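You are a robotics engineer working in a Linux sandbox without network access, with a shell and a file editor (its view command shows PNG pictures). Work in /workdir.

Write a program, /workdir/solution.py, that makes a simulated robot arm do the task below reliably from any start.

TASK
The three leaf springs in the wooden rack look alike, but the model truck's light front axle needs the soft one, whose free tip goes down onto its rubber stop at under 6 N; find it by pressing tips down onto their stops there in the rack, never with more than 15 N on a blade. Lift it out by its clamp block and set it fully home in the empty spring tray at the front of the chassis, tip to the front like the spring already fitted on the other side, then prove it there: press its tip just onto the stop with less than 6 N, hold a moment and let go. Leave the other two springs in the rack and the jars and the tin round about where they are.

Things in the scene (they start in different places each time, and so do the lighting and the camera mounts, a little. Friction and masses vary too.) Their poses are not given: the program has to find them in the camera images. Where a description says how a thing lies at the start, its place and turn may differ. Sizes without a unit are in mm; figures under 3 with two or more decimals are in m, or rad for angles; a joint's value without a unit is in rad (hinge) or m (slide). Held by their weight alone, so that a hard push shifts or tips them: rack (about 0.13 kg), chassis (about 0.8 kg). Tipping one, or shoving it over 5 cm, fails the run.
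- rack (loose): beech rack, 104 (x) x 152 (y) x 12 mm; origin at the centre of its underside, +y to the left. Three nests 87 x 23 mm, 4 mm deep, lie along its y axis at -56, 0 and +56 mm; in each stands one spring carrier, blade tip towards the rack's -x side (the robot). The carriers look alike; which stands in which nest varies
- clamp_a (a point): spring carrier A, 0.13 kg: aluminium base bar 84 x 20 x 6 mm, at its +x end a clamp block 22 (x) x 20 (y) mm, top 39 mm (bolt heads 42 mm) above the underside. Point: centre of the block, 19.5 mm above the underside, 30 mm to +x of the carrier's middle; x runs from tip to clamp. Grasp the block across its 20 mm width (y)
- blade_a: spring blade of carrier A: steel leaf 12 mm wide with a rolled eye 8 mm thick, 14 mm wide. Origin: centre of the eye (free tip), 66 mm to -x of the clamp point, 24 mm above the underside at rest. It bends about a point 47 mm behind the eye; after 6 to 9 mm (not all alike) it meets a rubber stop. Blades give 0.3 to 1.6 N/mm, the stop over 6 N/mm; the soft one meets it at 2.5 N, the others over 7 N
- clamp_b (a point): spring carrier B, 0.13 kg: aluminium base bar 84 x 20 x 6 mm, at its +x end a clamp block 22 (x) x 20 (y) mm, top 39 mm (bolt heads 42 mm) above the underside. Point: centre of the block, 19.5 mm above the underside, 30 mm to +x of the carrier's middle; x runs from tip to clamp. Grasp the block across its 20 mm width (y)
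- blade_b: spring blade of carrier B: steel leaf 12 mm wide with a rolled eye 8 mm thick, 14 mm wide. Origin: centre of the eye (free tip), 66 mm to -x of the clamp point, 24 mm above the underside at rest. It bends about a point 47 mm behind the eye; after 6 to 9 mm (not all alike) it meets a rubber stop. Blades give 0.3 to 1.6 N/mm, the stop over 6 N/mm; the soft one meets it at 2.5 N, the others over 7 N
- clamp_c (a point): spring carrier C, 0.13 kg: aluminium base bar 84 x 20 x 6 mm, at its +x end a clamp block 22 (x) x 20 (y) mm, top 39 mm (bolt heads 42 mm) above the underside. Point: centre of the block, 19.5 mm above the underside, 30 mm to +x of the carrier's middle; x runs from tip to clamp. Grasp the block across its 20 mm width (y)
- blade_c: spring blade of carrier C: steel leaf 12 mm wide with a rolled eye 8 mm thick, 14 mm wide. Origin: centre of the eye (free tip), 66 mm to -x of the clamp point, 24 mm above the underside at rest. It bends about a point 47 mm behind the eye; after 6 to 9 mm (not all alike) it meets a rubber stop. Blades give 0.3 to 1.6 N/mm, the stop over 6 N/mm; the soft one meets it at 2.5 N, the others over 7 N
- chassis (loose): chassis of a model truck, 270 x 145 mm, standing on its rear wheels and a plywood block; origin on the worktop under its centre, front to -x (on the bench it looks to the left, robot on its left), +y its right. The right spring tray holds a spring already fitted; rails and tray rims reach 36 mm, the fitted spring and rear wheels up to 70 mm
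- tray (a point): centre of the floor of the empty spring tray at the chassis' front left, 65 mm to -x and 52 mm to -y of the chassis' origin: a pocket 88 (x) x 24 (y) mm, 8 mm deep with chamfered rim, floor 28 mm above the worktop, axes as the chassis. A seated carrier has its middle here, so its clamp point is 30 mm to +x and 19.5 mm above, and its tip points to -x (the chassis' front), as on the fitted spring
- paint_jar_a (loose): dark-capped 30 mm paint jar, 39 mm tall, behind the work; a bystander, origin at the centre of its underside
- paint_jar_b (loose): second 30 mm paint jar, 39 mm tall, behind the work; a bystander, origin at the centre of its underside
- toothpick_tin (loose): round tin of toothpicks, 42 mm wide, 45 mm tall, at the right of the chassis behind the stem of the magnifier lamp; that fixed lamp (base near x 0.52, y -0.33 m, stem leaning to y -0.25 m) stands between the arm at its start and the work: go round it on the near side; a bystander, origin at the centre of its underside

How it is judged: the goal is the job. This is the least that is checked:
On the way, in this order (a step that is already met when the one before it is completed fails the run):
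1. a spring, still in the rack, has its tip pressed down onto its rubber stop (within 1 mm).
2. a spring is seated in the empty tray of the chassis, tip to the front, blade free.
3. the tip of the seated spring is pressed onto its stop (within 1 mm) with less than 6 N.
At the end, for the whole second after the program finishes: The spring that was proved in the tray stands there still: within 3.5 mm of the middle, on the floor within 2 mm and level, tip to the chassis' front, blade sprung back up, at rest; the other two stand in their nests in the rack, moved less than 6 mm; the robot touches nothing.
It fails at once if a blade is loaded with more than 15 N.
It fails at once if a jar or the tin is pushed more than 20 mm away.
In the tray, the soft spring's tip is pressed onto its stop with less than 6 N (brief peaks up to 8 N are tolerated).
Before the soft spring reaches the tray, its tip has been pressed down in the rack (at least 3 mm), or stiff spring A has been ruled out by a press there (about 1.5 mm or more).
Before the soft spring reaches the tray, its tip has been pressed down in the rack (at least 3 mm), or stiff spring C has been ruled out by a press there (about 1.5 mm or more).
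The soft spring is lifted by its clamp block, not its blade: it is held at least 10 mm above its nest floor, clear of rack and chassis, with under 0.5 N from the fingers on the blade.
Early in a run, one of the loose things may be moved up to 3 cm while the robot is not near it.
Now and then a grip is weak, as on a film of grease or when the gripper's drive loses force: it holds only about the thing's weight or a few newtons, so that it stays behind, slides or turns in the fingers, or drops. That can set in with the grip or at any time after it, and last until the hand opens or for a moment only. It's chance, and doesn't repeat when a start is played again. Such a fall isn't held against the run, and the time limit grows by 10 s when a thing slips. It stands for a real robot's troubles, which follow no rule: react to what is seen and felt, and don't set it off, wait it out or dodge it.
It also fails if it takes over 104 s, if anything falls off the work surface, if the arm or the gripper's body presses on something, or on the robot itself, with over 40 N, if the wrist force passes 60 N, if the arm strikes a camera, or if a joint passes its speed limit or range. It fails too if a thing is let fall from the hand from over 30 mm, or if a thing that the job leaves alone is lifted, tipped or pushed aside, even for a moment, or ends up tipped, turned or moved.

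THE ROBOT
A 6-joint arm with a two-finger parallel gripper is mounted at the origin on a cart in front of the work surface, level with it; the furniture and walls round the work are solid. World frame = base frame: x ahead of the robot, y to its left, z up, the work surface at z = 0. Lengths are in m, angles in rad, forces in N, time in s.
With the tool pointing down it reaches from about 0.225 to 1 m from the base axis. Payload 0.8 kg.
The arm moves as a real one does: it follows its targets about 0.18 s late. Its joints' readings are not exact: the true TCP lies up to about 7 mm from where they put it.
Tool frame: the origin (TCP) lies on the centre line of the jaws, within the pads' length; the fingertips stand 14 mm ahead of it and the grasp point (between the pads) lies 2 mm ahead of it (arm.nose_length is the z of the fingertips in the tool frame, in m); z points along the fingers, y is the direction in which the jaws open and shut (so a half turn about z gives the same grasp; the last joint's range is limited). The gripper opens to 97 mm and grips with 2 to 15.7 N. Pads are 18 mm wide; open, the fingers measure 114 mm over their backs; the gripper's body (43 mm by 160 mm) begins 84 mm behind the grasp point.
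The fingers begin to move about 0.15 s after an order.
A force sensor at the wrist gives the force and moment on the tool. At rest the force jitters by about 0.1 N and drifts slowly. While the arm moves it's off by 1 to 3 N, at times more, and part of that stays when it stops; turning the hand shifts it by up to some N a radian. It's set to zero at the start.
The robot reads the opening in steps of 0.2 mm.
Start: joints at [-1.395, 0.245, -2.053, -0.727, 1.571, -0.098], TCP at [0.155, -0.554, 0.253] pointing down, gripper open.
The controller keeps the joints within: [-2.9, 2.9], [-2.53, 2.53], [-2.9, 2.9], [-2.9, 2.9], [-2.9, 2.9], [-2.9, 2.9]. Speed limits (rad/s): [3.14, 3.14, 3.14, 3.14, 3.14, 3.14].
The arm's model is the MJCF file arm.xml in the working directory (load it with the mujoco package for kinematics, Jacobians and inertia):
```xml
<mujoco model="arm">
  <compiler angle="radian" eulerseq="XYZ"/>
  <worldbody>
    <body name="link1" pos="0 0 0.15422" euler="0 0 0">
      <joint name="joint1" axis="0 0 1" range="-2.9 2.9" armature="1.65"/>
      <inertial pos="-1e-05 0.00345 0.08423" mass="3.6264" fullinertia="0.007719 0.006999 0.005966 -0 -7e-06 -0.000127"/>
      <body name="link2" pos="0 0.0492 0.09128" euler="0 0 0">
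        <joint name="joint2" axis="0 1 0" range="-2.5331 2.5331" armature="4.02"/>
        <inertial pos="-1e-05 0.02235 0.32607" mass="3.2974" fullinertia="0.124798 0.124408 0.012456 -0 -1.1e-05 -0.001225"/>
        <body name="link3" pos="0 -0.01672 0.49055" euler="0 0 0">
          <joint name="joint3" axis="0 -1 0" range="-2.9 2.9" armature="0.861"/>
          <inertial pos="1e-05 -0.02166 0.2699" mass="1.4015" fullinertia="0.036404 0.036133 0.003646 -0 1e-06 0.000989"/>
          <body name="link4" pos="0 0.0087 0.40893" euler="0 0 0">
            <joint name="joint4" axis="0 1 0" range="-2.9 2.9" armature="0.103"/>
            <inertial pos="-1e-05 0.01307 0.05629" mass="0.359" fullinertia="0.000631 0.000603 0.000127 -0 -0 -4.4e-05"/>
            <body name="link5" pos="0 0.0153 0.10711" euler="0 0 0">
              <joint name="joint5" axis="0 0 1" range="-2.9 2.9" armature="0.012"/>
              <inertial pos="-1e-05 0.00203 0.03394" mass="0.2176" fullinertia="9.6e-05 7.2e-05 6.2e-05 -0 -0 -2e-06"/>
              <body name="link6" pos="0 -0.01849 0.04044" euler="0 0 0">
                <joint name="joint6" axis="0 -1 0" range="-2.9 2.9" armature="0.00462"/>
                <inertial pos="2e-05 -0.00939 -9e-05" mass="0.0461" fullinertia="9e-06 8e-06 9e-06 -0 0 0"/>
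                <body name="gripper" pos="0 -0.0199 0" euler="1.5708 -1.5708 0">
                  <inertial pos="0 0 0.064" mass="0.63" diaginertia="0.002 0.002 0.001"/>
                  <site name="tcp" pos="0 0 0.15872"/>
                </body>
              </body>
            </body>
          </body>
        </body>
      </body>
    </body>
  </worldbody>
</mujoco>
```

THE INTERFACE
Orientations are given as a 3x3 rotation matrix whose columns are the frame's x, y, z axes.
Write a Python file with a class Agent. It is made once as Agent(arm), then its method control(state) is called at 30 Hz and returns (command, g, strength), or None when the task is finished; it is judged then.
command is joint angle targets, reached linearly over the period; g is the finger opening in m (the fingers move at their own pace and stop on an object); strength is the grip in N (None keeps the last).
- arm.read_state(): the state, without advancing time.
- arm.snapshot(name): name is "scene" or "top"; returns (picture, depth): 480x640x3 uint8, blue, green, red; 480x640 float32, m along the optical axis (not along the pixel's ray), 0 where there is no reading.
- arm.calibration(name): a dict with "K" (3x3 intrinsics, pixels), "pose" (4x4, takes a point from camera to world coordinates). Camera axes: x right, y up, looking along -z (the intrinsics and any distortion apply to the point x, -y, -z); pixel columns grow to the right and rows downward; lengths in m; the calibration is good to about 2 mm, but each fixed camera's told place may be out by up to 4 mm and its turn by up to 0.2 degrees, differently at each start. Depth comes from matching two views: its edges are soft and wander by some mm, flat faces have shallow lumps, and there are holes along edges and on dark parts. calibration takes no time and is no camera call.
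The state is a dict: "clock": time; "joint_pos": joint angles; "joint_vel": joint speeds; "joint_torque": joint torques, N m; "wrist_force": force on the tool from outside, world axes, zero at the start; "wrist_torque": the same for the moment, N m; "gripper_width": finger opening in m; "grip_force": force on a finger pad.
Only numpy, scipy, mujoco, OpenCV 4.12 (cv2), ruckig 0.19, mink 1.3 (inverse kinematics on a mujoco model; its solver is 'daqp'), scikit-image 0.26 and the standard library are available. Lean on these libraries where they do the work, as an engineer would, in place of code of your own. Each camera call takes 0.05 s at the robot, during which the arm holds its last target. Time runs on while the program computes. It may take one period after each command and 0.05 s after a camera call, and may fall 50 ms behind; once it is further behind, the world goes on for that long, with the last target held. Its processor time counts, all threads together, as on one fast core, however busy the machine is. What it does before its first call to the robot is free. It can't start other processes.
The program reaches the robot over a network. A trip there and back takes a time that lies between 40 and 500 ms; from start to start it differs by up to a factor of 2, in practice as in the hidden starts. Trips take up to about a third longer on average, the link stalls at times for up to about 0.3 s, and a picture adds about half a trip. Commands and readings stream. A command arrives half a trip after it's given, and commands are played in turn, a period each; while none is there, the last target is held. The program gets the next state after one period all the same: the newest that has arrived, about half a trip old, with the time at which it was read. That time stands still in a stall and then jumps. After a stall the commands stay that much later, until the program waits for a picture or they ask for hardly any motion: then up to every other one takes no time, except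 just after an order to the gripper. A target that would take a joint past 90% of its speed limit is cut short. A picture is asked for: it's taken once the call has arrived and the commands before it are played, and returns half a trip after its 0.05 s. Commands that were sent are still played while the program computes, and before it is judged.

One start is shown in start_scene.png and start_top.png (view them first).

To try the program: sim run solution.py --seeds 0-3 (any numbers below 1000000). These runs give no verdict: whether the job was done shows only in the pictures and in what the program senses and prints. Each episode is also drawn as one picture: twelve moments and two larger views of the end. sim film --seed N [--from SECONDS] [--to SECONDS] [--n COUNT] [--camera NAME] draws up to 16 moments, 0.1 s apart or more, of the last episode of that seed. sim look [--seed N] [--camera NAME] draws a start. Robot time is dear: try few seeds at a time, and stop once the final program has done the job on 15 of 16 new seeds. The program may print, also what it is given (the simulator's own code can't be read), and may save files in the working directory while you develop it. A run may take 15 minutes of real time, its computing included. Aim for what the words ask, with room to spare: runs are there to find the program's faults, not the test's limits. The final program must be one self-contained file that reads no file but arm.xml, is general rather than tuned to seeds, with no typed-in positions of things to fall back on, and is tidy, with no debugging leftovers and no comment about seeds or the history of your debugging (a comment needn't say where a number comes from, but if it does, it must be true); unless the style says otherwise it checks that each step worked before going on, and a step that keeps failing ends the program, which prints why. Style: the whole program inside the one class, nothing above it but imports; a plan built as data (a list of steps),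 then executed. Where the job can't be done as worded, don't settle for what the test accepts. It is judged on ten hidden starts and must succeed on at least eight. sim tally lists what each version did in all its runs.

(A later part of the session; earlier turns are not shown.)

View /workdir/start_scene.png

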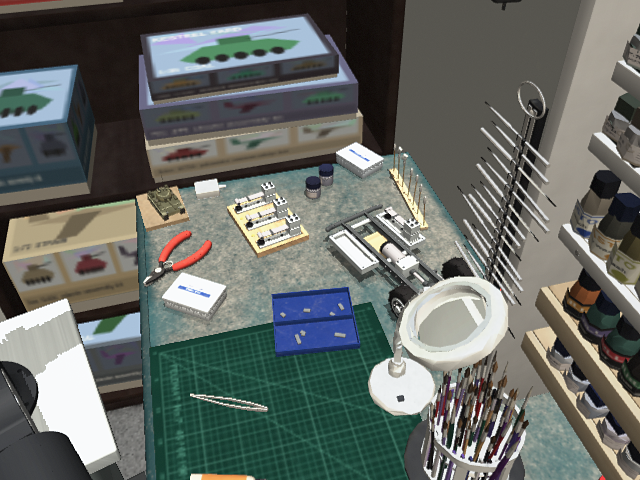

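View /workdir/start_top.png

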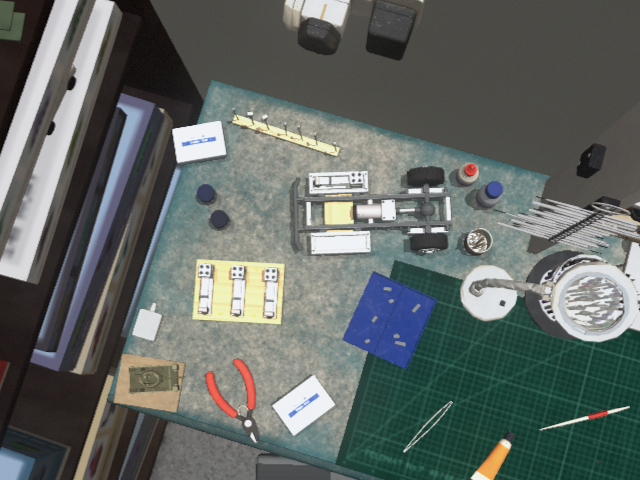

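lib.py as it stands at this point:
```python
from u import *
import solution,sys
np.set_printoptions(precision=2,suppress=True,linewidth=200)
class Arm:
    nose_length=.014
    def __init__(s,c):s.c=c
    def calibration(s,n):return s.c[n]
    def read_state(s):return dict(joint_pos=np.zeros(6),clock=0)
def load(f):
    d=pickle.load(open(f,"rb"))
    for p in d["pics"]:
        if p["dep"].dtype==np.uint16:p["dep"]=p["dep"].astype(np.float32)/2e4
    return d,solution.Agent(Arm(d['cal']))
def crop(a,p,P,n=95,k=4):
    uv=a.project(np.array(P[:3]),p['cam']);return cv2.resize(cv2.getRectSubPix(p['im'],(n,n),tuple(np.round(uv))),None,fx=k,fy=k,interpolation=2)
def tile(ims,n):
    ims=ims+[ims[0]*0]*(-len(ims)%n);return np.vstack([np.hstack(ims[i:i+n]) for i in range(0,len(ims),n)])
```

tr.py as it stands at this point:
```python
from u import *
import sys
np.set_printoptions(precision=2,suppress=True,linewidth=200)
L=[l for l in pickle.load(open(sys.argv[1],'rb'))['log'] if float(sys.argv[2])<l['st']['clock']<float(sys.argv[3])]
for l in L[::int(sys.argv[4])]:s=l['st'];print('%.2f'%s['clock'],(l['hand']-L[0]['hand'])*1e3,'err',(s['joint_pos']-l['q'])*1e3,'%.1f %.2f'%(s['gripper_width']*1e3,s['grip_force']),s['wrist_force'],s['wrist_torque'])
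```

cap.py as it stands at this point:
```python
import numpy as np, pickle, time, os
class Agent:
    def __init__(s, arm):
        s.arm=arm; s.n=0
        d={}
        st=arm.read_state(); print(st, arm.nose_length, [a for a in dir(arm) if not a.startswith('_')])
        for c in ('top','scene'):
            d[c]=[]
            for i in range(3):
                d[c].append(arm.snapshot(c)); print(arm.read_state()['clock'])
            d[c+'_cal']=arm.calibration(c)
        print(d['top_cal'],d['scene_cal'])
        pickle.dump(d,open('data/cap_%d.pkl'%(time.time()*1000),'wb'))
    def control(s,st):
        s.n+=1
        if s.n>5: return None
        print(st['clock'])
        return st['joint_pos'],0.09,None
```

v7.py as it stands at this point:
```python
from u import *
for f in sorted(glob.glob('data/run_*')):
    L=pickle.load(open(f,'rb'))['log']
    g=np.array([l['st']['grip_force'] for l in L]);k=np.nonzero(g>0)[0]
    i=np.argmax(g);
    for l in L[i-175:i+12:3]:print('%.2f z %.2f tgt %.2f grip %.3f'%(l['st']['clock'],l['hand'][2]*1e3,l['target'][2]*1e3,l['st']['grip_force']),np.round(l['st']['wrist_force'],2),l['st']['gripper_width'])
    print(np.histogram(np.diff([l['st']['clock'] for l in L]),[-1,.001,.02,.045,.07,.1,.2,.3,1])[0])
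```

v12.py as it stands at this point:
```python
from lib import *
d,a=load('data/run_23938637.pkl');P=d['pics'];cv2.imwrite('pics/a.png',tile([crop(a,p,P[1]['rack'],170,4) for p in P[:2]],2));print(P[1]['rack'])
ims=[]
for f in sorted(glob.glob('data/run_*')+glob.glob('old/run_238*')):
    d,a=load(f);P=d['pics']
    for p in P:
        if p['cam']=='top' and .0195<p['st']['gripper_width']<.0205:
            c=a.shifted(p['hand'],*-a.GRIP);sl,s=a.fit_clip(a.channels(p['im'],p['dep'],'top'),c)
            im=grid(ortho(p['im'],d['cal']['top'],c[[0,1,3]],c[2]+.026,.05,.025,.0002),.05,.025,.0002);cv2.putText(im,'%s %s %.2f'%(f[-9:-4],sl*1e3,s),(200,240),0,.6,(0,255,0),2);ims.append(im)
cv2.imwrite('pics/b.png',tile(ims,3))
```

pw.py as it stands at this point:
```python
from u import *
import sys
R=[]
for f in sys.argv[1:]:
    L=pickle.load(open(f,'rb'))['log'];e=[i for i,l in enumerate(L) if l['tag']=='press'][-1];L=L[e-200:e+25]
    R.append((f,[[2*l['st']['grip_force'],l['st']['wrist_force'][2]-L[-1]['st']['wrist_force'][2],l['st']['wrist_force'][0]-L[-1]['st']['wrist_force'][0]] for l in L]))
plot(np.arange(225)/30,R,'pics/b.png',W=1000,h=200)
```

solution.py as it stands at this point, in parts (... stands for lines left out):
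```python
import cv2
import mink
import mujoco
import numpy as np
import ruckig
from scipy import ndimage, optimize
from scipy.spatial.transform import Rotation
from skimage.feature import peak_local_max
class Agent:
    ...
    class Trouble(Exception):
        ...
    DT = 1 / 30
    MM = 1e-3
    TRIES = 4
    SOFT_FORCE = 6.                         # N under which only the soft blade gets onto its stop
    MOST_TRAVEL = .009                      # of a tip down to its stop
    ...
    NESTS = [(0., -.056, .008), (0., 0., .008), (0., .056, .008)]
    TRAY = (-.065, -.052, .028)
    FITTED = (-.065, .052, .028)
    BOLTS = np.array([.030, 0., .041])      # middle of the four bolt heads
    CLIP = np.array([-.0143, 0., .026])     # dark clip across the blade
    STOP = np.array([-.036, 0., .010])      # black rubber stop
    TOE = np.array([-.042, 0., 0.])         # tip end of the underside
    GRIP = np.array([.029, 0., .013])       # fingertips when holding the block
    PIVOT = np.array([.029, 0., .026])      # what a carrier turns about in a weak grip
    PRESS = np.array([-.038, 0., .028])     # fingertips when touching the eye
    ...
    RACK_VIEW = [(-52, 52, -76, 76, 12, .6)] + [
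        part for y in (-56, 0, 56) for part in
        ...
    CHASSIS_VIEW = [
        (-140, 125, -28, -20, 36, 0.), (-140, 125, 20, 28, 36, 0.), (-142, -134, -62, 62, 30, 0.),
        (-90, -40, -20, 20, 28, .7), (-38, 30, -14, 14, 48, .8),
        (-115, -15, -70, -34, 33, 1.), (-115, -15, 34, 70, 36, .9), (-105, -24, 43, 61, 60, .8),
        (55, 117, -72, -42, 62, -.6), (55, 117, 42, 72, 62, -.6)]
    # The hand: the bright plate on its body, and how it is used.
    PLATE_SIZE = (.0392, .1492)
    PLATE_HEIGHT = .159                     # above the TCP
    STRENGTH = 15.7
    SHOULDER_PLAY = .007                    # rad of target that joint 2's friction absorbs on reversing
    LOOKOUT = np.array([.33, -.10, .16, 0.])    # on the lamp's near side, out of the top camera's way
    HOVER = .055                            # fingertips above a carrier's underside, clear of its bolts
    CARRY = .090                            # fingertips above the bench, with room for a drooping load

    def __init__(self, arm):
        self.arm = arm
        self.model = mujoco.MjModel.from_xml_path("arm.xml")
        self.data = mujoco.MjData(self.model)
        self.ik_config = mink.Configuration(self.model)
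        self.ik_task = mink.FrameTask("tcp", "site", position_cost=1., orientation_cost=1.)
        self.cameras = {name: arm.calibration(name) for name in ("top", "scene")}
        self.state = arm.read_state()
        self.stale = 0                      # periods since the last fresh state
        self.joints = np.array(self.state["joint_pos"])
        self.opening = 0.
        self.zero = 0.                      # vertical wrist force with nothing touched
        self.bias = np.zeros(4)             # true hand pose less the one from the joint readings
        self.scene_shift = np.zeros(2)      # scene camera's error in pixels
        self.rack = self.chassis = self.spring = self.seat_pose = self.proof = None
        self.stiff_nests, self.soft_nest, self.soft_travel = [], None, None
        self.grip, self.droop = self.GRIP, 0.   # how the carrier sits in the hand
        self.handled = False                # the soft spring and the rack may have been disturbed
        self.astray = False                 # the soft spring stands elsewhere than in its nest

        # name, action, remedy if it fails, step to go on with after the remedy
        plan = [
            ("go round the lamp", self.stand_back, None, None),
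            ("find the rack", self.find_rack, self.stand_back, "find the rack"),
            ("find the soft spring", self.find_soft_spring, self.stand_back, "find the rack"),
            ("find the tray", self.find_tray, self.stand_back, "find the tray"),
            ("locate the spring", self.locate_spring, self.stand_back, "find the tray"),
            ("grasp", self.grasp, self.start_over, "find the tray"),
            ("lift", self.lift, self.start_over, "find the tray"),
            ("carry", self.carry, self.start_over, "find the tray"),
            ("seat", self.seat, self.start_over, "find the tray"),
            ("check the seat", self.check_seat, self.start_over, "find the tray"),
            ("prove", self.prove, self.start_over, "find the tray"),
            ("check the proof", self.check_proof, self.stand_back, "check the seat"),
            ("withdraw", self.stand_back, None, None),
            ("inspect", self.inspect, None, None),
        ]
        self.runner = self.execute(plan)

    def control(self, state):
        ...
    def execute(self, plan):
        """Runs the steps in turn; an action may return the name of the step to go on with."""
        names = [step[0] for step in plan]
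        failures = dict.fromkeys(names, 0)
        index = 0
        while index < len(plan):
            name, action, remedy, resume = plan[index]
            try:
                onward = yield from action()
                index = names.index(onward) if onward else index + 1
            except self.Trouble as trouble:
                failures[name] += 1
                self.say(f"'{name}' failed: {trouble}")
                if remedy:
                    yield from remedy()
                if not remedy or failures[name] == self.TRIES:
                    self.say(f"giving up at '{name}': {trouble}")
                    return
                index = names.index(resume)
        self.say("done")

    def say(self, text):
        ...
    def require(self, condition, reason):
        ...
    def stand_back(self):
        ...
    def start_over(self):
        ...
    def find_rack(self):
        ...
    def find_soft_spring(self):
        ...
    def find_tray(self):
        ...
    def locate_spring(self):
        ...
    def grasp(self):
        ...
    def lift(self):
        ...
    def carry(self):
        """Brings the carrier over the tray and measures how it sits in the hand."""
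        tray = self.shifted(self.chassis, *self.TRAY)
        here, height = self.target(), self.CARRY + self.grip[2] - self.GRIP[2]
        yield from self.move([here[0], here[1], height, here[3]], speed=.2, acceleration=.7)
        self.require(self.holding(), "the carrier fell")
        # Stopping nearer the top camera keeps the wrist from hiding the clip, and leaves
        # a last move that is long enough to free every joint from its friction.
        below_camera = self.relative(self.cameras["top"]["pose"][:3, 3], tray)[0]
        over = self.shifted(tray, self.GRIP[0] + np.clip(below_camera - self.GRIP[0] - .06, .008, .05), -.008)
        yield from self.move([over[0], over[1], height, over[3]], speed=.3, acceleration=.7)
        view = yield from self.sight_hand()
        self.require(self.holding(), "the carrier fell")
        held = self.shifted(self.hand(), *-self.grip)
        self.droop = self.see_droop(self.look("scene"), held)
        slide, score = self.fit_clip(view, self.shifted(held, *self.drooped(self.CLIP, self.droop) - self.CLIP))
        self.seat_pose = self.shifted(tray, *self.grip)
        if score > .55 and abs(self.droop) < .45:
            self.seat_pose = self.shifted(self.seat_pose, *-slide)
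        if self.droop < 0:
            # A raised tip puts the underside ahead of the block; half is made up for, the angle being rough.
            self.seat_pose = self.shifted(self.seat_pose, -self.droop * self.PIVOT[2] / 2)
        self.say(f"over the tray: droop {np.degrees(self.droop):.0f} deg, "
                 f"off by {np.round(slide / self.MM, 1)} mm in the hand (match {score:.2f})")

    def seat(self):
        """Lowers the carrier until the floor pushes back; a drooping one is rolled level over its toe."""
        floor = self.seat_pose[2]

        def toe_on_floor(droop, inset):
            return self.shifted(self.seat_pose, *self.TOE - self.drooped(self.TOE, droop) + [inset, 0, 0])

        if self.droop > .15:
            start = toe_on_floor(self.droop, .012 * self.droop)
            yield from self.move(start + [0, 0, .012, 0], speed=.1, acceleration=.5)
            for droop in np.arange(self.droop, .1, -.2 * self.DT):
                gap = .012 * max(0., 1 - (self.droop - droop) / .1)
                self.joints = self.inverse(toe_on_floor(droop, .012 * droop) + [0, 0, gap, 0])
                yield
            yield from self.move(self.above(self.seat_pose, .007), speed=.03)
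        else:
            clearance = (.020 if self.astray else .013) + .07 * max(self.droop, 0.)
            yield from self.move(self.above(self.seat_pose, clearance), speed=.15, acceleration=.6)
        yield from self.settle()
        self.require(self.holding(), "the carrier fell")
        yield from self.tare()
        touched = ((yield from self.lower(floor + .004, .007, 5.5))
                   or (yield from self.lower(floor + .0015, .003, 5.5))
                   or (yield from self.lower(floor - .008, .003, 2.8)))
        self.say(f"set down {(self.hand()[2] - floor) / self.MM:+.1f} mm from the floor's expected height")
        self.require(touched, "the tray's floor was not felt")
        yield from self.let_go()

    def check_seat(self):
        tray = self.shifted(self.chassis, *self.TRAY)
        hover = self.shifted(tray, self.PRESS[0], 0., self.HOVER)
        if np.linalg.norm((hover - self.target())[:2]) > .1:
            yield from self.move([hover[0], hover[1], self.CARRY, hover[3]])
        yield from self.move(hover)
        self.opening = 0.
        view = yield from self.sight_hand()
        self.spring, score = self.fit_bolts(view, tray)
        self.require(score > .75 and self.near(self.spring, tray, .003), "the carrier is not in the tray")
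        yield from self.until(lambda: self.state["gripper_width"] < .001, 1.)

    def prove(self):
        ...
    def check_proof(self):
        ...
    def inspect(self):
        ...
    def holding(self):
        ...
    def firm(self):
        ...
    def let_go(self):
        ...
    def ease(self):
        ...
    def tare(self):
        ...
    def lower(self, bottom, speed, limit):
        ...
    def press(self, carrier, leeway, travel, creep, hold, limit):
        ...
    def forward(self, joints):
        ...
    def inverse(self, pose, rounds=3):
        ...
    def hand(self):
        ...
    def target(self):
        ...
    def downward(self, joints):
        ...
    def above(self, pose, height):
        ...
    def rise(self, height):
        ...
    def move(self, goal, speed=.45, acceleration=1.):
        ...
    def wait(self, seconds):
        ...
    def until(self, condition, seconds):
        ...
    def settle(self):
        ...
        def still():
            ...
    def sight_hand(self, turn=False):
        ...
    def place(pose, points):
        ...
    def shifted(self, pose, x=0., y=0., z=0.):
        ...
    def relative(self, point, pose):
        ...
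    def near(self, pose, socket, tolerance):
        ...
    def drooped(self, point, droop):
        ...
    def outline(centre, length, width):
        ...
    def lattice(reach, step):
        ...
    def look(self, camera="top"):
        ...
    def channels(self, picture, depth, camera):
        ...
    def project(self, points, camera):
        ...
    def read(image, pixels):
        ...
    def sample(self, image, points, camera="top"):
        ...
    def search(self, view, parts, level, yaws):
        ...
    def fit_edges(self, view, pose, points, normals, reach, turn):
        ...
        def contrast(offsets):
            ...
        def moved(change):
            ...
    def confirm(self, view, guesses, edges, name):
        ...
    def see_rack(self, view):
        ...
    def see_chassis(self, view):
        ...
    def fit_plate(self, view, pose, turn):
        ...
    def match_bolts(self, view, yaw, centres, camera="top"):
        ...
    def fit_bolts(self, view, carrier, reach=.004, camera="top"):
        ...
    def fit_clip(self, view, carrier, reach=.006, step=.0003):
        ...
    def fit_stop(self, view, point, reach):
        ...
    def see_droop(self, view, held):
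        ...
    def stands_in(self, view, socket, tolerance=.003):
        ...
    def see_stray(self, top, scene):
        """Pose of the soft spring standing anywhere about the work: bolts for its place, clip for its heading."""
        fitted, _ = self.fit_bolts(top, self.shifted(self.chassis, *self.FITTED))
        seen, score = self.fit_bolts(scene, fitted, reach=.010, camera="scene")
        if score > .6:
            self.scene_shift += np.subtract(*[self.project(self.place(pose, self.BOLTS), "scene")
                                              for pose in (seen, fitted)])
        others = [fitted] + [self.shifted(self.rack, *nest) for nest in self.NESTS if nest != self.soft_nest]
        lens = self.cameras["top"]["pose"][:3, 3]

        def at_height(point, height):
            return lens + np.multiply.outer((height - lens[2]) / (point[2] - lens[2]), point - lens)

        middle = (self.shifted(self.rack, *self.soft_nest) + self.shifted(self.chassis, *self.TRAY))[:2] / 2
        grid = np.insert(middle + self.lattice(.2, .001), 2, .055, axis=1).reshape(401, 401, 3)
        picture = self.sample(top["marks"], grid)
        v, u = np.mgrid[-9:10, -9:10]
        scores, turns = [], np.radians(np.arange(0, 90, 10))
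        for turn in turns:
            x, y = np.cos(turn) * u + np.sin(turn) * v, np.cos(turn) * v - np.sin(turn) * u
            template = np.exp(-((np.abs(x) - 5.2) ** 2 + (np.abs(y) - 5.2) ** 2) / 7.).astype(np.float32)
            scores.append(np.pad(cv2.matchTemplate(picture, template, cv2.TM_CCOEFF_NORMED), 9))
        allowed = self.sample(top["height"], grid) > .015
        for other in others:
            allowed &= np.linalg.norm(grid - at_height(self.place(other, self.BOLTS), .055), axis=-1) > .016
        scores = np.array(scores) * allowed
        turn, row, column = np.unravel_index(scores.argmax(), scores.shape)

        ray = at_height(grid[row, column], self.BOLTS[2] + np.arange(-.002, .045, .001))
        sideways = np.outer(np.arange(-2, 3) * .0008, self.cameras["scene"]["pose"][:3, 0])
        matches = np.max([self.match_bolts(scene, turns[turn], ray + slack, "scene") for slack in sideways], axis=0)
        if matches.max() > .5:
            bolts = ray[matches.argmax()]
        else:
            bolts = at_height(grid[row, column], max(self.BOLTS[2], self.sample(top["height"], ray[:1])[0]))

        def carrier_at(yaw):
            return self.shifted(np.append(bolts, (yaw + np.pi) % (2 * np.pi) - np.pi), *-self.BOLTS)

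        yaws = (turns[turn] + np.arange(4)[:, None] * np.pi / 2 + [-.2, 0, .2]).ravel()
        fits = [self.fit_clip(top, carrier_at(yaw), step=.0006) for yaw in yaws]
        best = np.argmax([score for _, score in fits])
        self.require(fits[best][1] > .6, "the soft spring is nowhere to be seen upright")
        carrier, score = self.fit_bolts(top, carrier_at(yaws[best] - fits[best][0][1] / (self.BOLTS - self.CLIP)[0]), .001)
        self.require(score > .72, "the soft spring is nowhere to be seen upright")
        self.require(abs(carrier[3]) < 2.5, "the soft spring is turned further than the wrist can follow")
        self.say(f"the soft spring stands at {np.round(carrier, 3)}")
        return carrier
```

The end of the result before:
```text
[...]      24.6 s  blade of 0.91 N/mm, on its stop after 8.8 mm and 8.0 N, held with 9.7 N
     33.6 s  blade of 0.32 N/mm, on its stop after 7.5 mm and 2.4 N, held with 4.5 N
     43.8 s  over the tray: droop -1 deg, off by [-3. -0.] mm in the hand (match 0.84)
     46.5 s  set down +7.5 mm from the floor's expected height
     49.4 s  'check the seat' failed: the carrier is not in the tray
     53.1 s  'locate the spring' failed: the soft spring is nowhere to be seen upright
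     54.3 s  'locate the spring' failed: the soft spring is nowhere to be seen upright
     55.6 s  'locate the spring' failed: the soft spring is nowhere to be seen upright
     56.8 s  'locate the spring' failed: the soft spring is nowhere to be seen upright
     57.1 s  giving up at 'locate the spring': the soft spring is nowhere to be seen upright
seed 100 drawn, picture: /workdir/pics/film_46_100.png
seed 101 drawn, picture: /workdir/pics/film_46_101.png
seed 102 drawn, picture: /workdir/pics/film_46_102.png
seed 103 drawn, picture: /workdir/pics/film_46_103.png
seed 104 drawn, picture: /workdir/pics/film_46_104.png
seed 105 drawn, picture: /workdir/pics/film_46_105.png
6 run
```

```bash
cd /workdir; sim film --seed 105 --from 43.5 --to 49.5 --n 9 --camera scene; sim film --seed 105 --from 33 --to 54 --n 4 --camera top; ls -t pics | head -3
```

View /workdir/pics/film_46_105.png

```text
picture: /workdir/pics/part_1_105.png
picture: /workdir/pics/part_2_105.png
part_2_105.png
part_1_105.png
film_46_105.png
```

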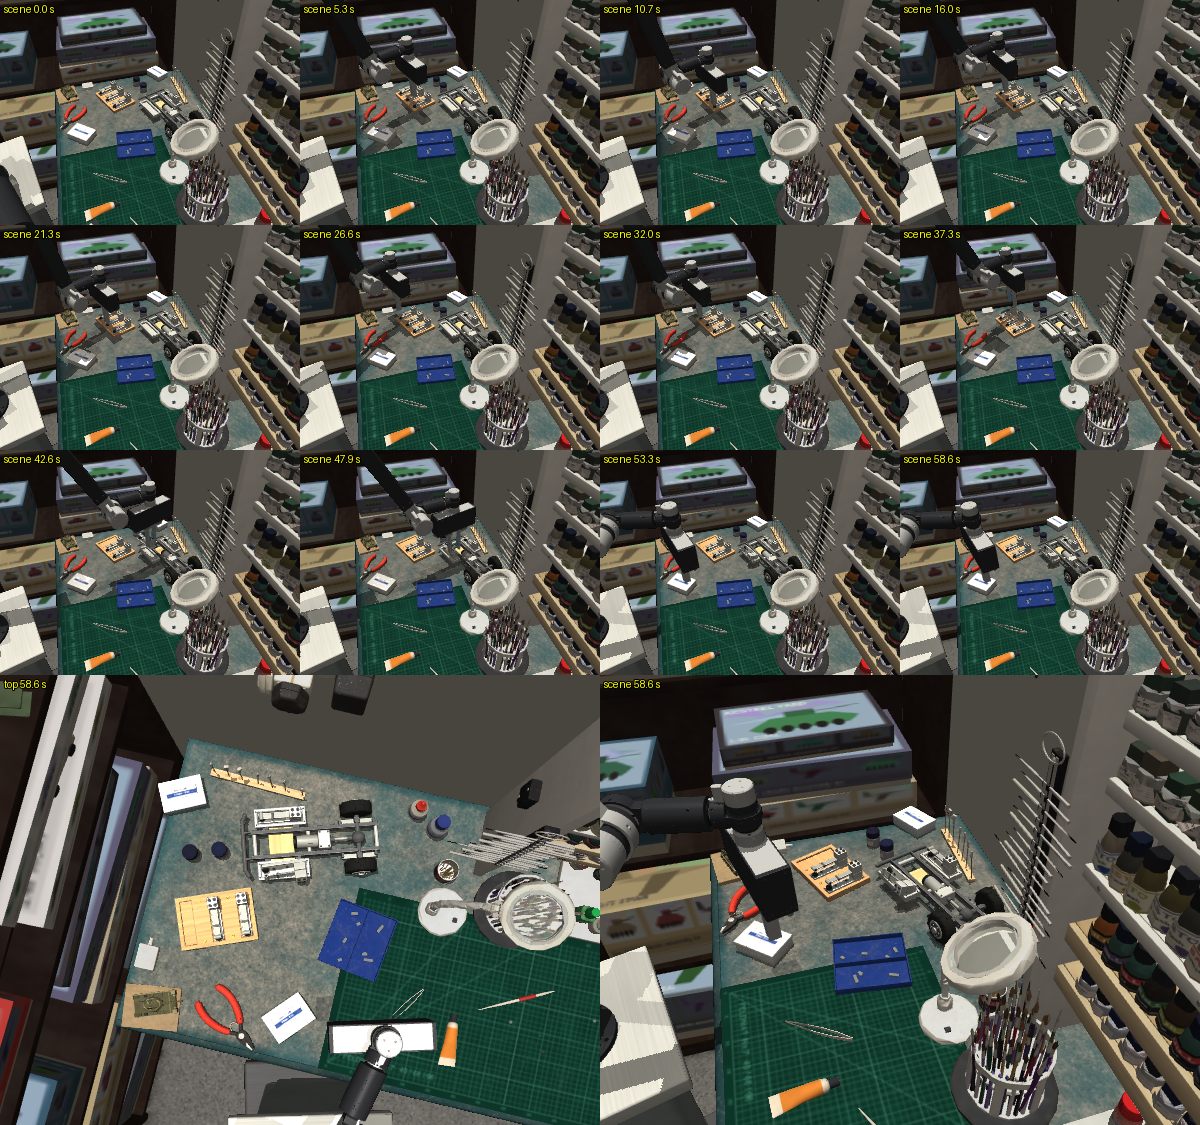

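```bash
cd /workdir; mv data/run_* old/; cat solution.py dev_tail.py > dev.py; sim run dev.py --seeds 105 | grep -v drawn; cat > v19.py <<'E'
from lib import *
ims=[]
for f in sorted(glob.glob('data/run_*'))+sorted(glob.glob('old/run_239*')+glob.glob('old/run_241*')+glob.glob('old/run_238*')):
    d,a=load(f);P=d['pics']
    for i,p in enumerate(P):
        if p['cam']=='top' and .0195<p['st']['gripper_width']<.0205:
            h=P[i+1]['hand'];c=a.shifted(h,*-a.GRIP);sl,s=a.fit_clip(a.channels(p['im'],p['dep'],'top'),c)
            im=grid(ortho(p['im'],d['cal']['top'],a.shifted(c,-.025)[[0,1,3]],c[2]+.026,.025,.015,.000125),.025,.015,.000125,.005);cv2.putText(im,'%s %s %.2f'%(f[-9:-4],sl*1e3,s),(100,230),0,.6,(0,255,0),2);ims.append(im);break
cv2.imwrite('pics/b.png',tile(ims,4))
E
python v19.py; python tr.py data/run_* 44 47.5 3 | cut -c1-36,80-
```

View /workdir/pics/b.png

```text
seed 105: ran (62.99 s, 0.57 s of it while the program computed)
  peaks (forces smoothed over 0.04 s; joint_speed as a share of its limit): {'wrist_N': 11.02, 'joint_speed': 0.71}
  printed:
     13.8 s  blade of 1.42 N/mm, on its stop after 6.8 mm and 9.7 N, held with 10.8 N
            eye height -1.9
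     24.6 s  blade of 0.91 N/mm, on its stop after 8.8 mm and 8.0 N, held with 9.8 N
            eye height -0.0
     33.6 s  blade of 0.32 N/mm, on its stop after 7.6 mm and 2.4 N, held with 4.3 N
            eye height -0.1
     43.9 s  over the tray: droop -1 deg, off by [-3.   0.3] mm in the hand (match 0.85)
     47.9 s  set down -0.1 mm from the floor's expected height
     58.2 s  blade of 0.32 N/mm, on its stop after 7.5 mm and 2.4 N, held with 3.5 N
            eye height -0.6
            stands_in [0.8 1.6] 0.92 [0.5 1.4] 0.86
     61.3 s  the soft spring stands 1.8 mm from the middle of its place
            stands_in [-0.8 -0.6] 0.92 [-0.9  0.9] 0.81
     61.3 s  a stiff spring stands 1.0 mm from the middle of its place
            stands_in [-1.  -0.8] 0.92 [-0.9 -0.9] 0.82
     61.3 s  a stiff spring stands 1.3 mm from the middle of its place
     61.3 s  done
    data/run_24624877.pkl
1 run
44.03 [0. 0. 0. 0.] err [-0.29 -1.79 -0.11 -1.57] [-0.02  0.01  0.02]
44.13 [ 0.    0.03 -0.01  0.05] err  19.9 15.61 [ 0.45 -0.08 -1.56] [-0.02  0.    0.02]
44.23 [-0.01  0.   -0.06  0.01] err  19.9 15.61 [ 0.61 -0.18 -1.65] [-0.02  0.02  0.03]
44.33 [-0.29  0.04 -1.21 -0.43] err  19.9 15.61 [-0.14 -0.25 -0.92] [-0.03  0.01  0.02]
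44.44 [ 1.06 -0.08 -5.43 -2.05] err  19.9 15.61 [ 0.8   0.04 -1.44] [-0.02  0.01  0.02]
44.53 [  2.81  -0.18 -12.91  -4.49] .22] 19.9 15.61 [ 0.6  -0.15 -1.88] [-0.03  0.01  0.01]
44.62 [  4.21   0.89 -22.48  -5.3 ] .48] 19.9 15.61 [ 0.83  1.27 -2.09] [-0.03  0.01  0.03]
44.73 [  5.3    3.32 -31.69  -3.83] .9 ] 19.9 15.61 [ 0.89 -0.45 -1.26] [-0.03  0.01  0.01]
44.84 [  6.15   5.09 -35.48  -2.1 ] 9.9 15.61 [ 0.21  0.5  -1.49] [-0.02  0.    0.02]
44.92 [  6.75   5.91 -35.86  -1.09] 9.9 15.61 [-0.06 -0.35 -1.77] [-0.02  0.    0.  ]
45.04 [  7.18   6.44 -35.63  -0.44] 9.9 15.61 [ 0.06  0.13 -1.3 ] [-0.03  0.01 -0.  ]
45.12 [  7.24   6.63 -35.58  -0.13] 9.9 15.61 [ 0.05  0.04 -1.31] [-0.04  0.01  0.  ]
45.24 [  7.27   6.75 -35.56   0.08] 9.9 15.61 [ 0.12  0.08 -1.28] [-0.04  0.01  0.  ]
45.33 [  7.28   6.77 -35.57   0.09] 9.9 15.61 [ 0.21  0.02 -1.28] [-0.04  0.01  0.  ]
45.44 [  7.31   6.75 -35.52   0.09] 9.9 15.61 [ 0.14 -0.01 -1.29] [-0.04  0.01  0.  ]
45.52 [  7.3    6.76 -35.66   0.09] 9.9 15.61 [ 0.41  0.15 -1.15] [-0.03 -0.01  0.01]
45.62 [  7.13   6.79 -36.34   0.08] 9.9 15.61 [-0.11  0.06 -1.14] [-0.03  0.02 -0.01]
45.73 [  7.13   6.78 -37.07   0.12] 9.9 15.61 [ 0.44 -0.02 -1.02] [-0.04  0.01  0.02]
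45.83 [  7.16   6.78 -37.65   0.05] 9.9 15.61 [ 0.21  0.04 -1.19] [-0.04  0.02  0.02]
45.93 [  7.21   6.79 -38.32   0.12] 9.9 15.61 [ 0.62 -0.5  -1.23] [-0.03  0.01  0.02]
46.04 [  7.27   6.74 -39.01   0.03] 9.9 15.61 [ 0.53 -0.45 -1.42] [-0.02  0.01  0.03]
46.13 [  7.29   6.75 -39.63   0.08] 9.9 15.61 [ 0.44 -0.83 -1.5 ] [-0.02  0.02  0.03]
46.24 [  7.29   6.76 -40.4    0.1 ] 9.9 15.61 [ 0.76 -0.44 -1.32] [-0.02  0.02  0.03]
46.34 [  7.33   6.76 -41.08   0.06] 9.9 15.62 [ 0.63 -0.74 -1.21] [-0.03  0.02  0.02]
46.42 [  7.34   6.76 -41.68   0.07] 9.9 15.62 [ 0.53 -0.75 -1.32] [-0.03  0.01  0.01]
46.53 [  7.35   6.74 -42.41   0.07] 9.9 15.61 [ 0.33 -0.57 -1.7 ] [-0.01  0.    0.02]
46.63 [  7.39   6.76 -43.1    0.11] 9.9 15.61 [ 0.55 -0.08 -1.37] [-0.02  0.02  0.03]
46.74 [  7.37   6.75 -43.88   0.06] 9.9 15.61 [ 0.61 -0.7  -1.08] [-0.02  0.03  0.04]
46.83 [  7.37   6.78 -44.53   0.13] 9.9 15.61 [ 0.75 -0.7  -1.31] [-0.02  0.04  0.04]
46.94 [  7.39   6.76 -45.28   0.09] 9.9 15.61 [ 0.26 -0.72 -1.54] [-0.02  0.05  0.02]
47.03 [  7.41   6.77 -45.93   0.11] 9.9 15.61 [ 0.11 -0.73 -1.76] [-0.    0.07  0.03]
47.13 [  7.42   6.76 -46.62   0.08] 9.9 15.61 [ 0.27 -0.73 -1.89] [0.   0.08 0.03]
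47.23 [  7.42   6.76 -47.13   0.12] 9.9 15.61 [ 0.09 -0.65 -1.69] [-0.    0.09  0.03]
47.33 [  7.42   6.77 -47.53   0.1 ] 9.9 15.61 [ 0.02 -0.25 -1.81] [-0.01  0.1   0.02]
47.43 [  7.43   6.74 -47.85   0.07] 9.9 15.61 [-0.37 -0.17 -1.73] [-0.02  0.13  0.01]
```

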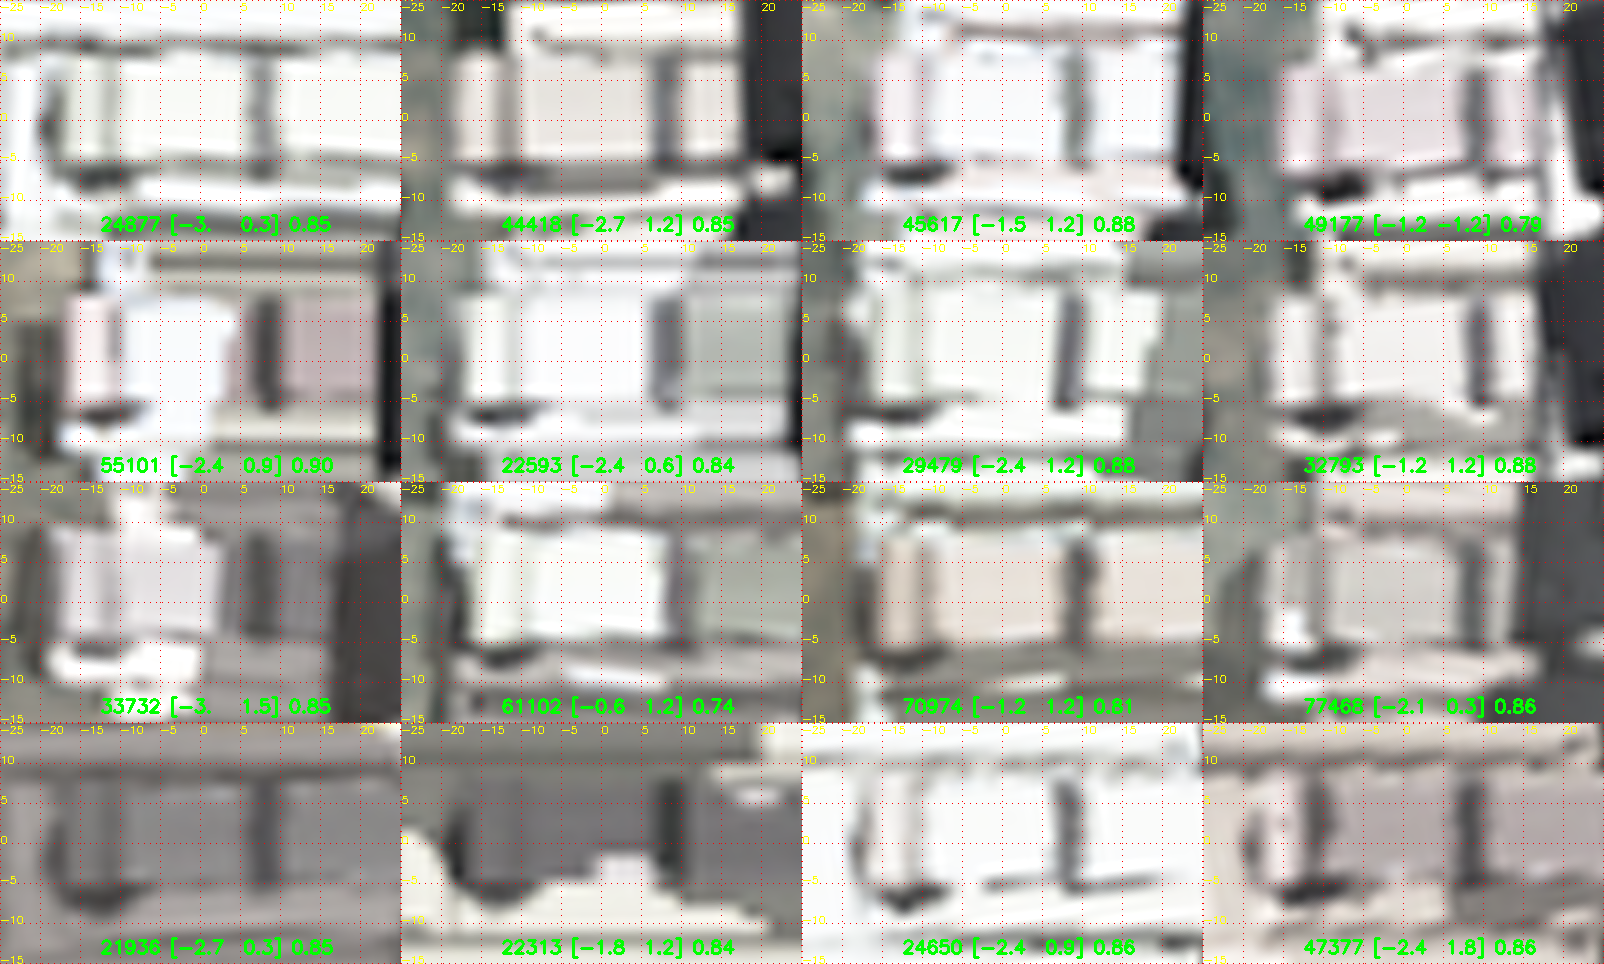

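```bash
cd /workdir; python - <<'E'
s=open('solution.py').read()
def R(a,b):
    global s
    assert s.count(a)==1,a
    s=s.replace(a,b)
a=s.index('    def seat(self)');b=s.index('    def check_seat')
s=s[:a]+'''    def level(self):
        """Rolls a badly drooping carrier almost level over its toe on the tray's floor."""
        def toe_on_floor(droop, gap):
            inset = .012 * droop
            return self.shifted(self.seat_pose, *self.TOE - self.drooped(self.TOE, droop) + [inset, 0., gap])

        if self.droop > .15:
            yield from self.move(toe_on_floor(self.droop, .012), speed=.1, acceleration=.5)
            for droop in np.arange(self.droop, .1, -.2 * self.DT):
                self.joints = self.inverse(toe_on_floor(droop, .012 * max(0., 1 - (self.droop - droop) / .1)))
                yield
            self.droop = .1

    def seat(self):
        """Lowers the carrier past the rim, trying a little to each side if it catches, and on to the floor."""
        floor = self.seat_pose[2]
        firm, light = 5.5, 2.8              # N: more and less than it takes to level a carrier in the fingers
        clearance = (.020 if self.astray else .013) + .07 * max(self.droop, 0.)
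        for attempt, nudge in enumerate(self.NUDGES, 1):
            start = self.above(self.shifted(self.seat_pose, *nudge), clearance)
            if attempt > 1:
                yield from self.rise(.004)
                yield from self.move(self.shifted(start, .006, -.006, .004), speed=.15, acceleration=.6)
            yield from self.move(start, speed=.15, acceleration=.6)
            yield from self.settle()
            self.require(self.holding(), "the carrier fell")
            yield from self.tare()
            insist = self.droop > .04 or attempt == len(self.NUDGES)
            if not (yield from self.lower(floor + .0045, .007, firm if insist else light)):
                break
            self.say(f"caught {(self.hand()[2] - floor) / self.MM:.1f} mm above the floor")
        touched = ((yield from self.lower(floor + .0015, .003, firm))
                   or (yield from self.lower(floor - .008, .003, light)))
        self.say(f"set down {(self.hand()[2] - floor) / self.MM:+.1f} mm from the floor's expected height")
        self.require(touched, "the tray's floor was not felt")
        yield from self.let_go()

'''+s[b:]
R('''            ("seat", self.seat,''','''            ("level", self.level, None, None),
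            ("seat", self.seat,''')
R('''    CARRY = .090 ''','''    AIM = np.array([0., -.0006, 0.])        # offsets a small steady error towards the chassis' rail
    NUDGES = [(0., 0.), (0., -.0018), (0., .0018), (.002, 0.), (-.002, 0.), (0., 0.)]   # tries at the tray
    CARRY = .090 ''')
R("self.seat_pose = self.shifted(tray, *self.grip)","self.seat_pose = self.shifted(tray, *self.grip + self.AIM)")
R('''"""Runs the steps in turn; an action may return the name of the step to go on with."""''','''"""Runs the steps in turn, going back after a failure, until all are done or one keeps failing."""''')
R('''                onward = yield from action()
                index = names.index(onward) if onward else index + 1
''','''                yield from action()
                index += 1
''')
R('''        carrier, score = self.fit_bolts(top, carrier_at(yaws[best] - fits[best][0][1] / (self.BOLTS - self.CLIP)[0]), .001)''','''        heading = yaws[best] - fits[best][0][1] / (self.BOLTS - self.CLIP)[0]
        carrier, score = self.fit_bolts(top, carrier_at(heading), reach=.001)''')
open('solution.py','w').write(s)
E
head -6 inj.py > inj3.py; cat >> inj3.py <<'E'
    def carry(s):
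        yield from super().carry()
        if not hasattr(s,'once'):
            s.once=1;s.seat_pose=s.shifted(s.seat_pose,*ERR);print('aim error',ERR)
E
mv data/run_* old/; i=40; for e in "(0,.003)" "(0,-.003)" "(-.003,0)" "(.003,0)"; do (echo "ERR=$e"; cat solution.py dev_tail.py inj3.py) > dev$i.py; sim run dev$i.py --seeds $i | grep -v -e drawn -e stiff; rm dev$i.py; i=$((i+1)); done
```

```text
seed 40: ran (33.45 s, 0.61 s of it while the program computed)
  peaks (forces smoothed over 0.04 s; joint_speed as a share of its limit): {'wrist_N': 6.96, 'joint_speed': 0.69}
  printed:
     17.2 s  over the tray: droop -0 deg, off by [-1.2  1.5] mm in the hand (match 0.85)
    aim error (0, 0.003)
     19.9 s  caught 7.0 mm above the floor
     25.2 s  set down -0.6 mm from the floor's expected height
            stands_in [-0.2  1.6] 0.93 [-0.1  2. ] 0.88
     31.7 s  the soft spring stands 1.6 mm from the middle of its place
            stands_in [0.  0.2] 0.93 [0.3 0.9] 0.88
            stands_in [0.2 0.2] 0.92 [0.3 1.2] 0.87
     31.7 s  done
    data/run_24698707.pkl
1 run
seed 41: stopped at 11.37 s: the arm or the gripper's body pressed on something with over 40 N (gripper body/arm wrist3 on bookcase_stock_c4) (11.37 s, 0.2 s of it while the program computed)
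  peaks (forces smoothed over 0.04 s; joint_speed as a share of its limit): {'wrist_N': 43.85, 'joint_speed': 0.37}
1 run
seed 42: ran (38.67 s, 0.6 s of it while the program computed)
  peaks (forces smoothed over 0.04 s; joint_speed as a share of its limit): {'wrist_N': 5.63, 'joint_speed': 0.74}
  printed:
     16.2 s  over the tray: droop -1 deg, off by [-1.5  0.3] mm in the hand (match 0.87)
    aim error (-0.003, 0)
     19.1 s  caught 6.1 mm above the floor
     22.9 s  caught 4.8 mm above the floor
     26.2 s  caught 7.3 mm above the floor
     30.8 s  set down +1.4 mm from the floor's expected height
            stands_in [0.6 0.8] 0.92 [-1.3  1.7] 0.86
     37.0 s  the soft spring stands 1.0 mm from the middle of its place
            stands_in [-0.8 -0.2] 0.92 [-0.6 -0.6] 0.84
            stands_in [-0.8  0.6] 0.93 [-0.6 -0. ] 0.87
     37.0 s  done
    data/run_24748183.pkl
1 run
seed 43: ran (40.11 s, 0.84 s of it while the program computed)
  peaks (forces smoothed over 0.04 s; joint_speed as a share of its limit): {'wrist_N': 10.53, 'joint_speed': 0.74}
  printed:
     11.6 s  'lift' failed: the grip is weak
            stands_in [0.8 0.4] 0.93 [ 0.8 -0.7] 0.84
     28.0 s  over the tray: droop -2 deg, off by [-2.1  0.6] mm in the hand (match 0.90)
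    aim error (0.003, 0)
     32.3 s  set down -0.4 mm from the floor's expected height
            stands_in [2.4 1. ] 0.94 [2.3 1.1] 0.89
     38.4 s  the soft spring stands 2.6 mm from the middle of its place
            stands_in [-0.2 -0.6] 0.94 [-0.3  0.3] 0.87
            stands_in [ 0.4 -0.6] 0.92 [ 0.3 -0.6] 0.86
     38.4 s  done
    data/run_24793935.pkl
1 run
```

```bash
cd /workdir; sim film --seed 41 --from 9.5 --to 11.3 --n 4 --camera scene; rm -f data/cap_*x; mkdir -p oldcap; mv data/cap_* oldcap/; sim run cap.py --seeds 41 >/dev/null; cat > v20.py <<'E'
from lib import *
f=glob.glob('data/cap_*')[0];d=pickle.load(open(f,'rb'));a=solution.Agent(Arm({c:d[c+'_cal'] for c in('top','scene')}))
r=a.see_rack(a.channels(*d['top'][0],'top'));print(r*1e3)
c=a.shifted(r,*a.NESTS[2])
for x in(-.038,.029):print(a.place(c,[[x-.0215,.08,0],[x+.0215,.08,0]])*1e3)
for f in [f]+glob.glob('oldcap/*')[:3]:
  d=pickle.load(open(f,'rb'))
  P=cloud(np.median([x[1] for x in d['scene']],0),d['scene_cal']).reshape(-1,3)
  print(f)
  for z in np.arange(.06,.30,.03):
    print('z %.2f'%z,*['%.0f'%(1e3*np.percentile(q[:,1],10)) if len(q:=P[(abs(P[:,2]-z)<.012)&(abs(P[:,0]-x)<.012)&(P[:,1]>.25)&(P[:,1]<.6)])>5 else ' - ' for x in np.arange(.40,.66,.025)])
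E
python v20.py; ls -t pics | head -4; python - <<'E'
import pickle,glob,numpy as np
R=[]
for f in glob.glob('/workdir/old/run_*')+glob.glob('/workdir/data/run_*'):
    try:P=pickle.load(open(f,'rb'))['pics']
    except:continue
    if P[-1].get('rack') is not None:R.append(tuple(np.round(P[1]['rack'][[0,1,3]],2).tolist()))
print(sorted(set(R),key=lambda r:r[1]))
E
```

```text
picture: /workdir/pics/part_3_41.png
[575.71 201.93   0.   -10.94]
[[517.7  338.57   8.  ]
 [560.7  338.1    8.  ]]
[[584.7  337.84   8.  ]
 [627.7  337.37   8.  ]]
data/cap_1799224815277.pkl
z 0.06 384 379 371 368 362 354 344 342 341 331 322
z 0.09 390 384 377 371 366 353 349 345 338 330 317
z 0.12 397 387 380 371 364 357 352 343 334 331 319
z 0.15 397 388 380 372 364 356 351 342 334 328 321
z 0.18 404 401 388 379 373 361 355 348 344 336 326
z 0.21  -  399 396 387 378 376 374 369 359 352 345
z 0.24  -   -   -   -   -   -   -   -   -   -   - 
z 0.27  -   -   -   -   -   -   -   -   -   -   - 
oldcap/cap_1799222889849.pkl
z 0.06 388 383 374 372 369 360 354 351 341 336 329
z 0.09 393 387 384 374 366 360 357 347 342 337 329
z 0.12 397 389 384 373 365 361 354 347 341 333 325
z 0.15 399 394 386 374 365 359 353 346 336 328 324
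z 0.18 405 404 399 386 378 377 368 355 348 355 343
z 0.21  -  399 397 393 387 381 377 372 369 361 357
z 0.24  -   -   -   -   -   -   -   -   -   -   - 
z 0.27  -   -   -   -   -   -   -   -   -   -   - 
oldcap/cap_1799222885983.pkl
z 0.06 384 380 372 361 357 352 349 341 332 327 322
z 0.09 384 380 372 365 357 352 348 341 330 326 323
z 0.12 388 383 376 366 360 352 344 337 329 325 320
z 0.15 394 386 376 365 361 355 346 337 333 327 319
z 0.18 394 391 379 373 368 358 349 341 337 333 324
z 0.21  -  394 389 382 372 368 367 361 353 350 340
z 0.24  -   -  418 426 461 393 402 388 392 434 474
z 0.27  -   -   -   -   -   -   -   -   -   -   - 
oldcap/cap_1799222885526.pkl
z 0.06 391 383 376 371 367 357 354 348 342 337 329
z 0.09 398 392 384 376 370 361 353 345 341 334 323
z 0.12 402 394 387 377 368 362 353 346 337 331 325
z 0.15 403 392 386 374 367 360 353 346 340 333 327
z 0.18  -  402 398 393 384 381 375 367 363 356 347
z 0.21  -  404 399 397 389 383 379 370 366 364 353
z 0.24  -   -   -   -   -   -   -   -   -   -   - 
z 0.27  -   -   -   -   -   -   -   -   -   -   - 
film_52_41.png
part_3_41.png
film_51_43.png
film_50_42.png
[(0.55, 0.06, -0.04), (0.51, 0.09, 0.12), (0.48, 0.09, 0.03), (0.48, 0.09, -0.23), (0.47, 0.09, -0.04), (0.55, 0.09, -0.23), (0.56, 0.1, -0.23), (0.53, 0.1, 0.03), (0.51, 0.1, -0.07), (0.51, 0.11, -0.11), (0.56, 0.12, -0.19), (0.5, 0.12, -0.06), (0.54, 0.12, 0.14), (0.53, 0.12, 0.1), (0.55, 0.12, -0.22), (0.52, 0.12, -0.05), (0.53, 0.12, -0.27), (0.51, 0.13, -0.0), (0.49, 0.13, 0.09), (0.51, 0.13, -0.14), (0.48, 0.14, -0.07), (0.56, 0.15, -0.2), (0.51, 0.15, 0.04), (0.51, 0.16, 0.29), (0.53, 0.16, -0.14), (0.52, 0.17, 0.01), (0.53, 0.18, 0.18), (0.54, 0.18, 0.12), (0.49, 0.18, -0.01)]
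```

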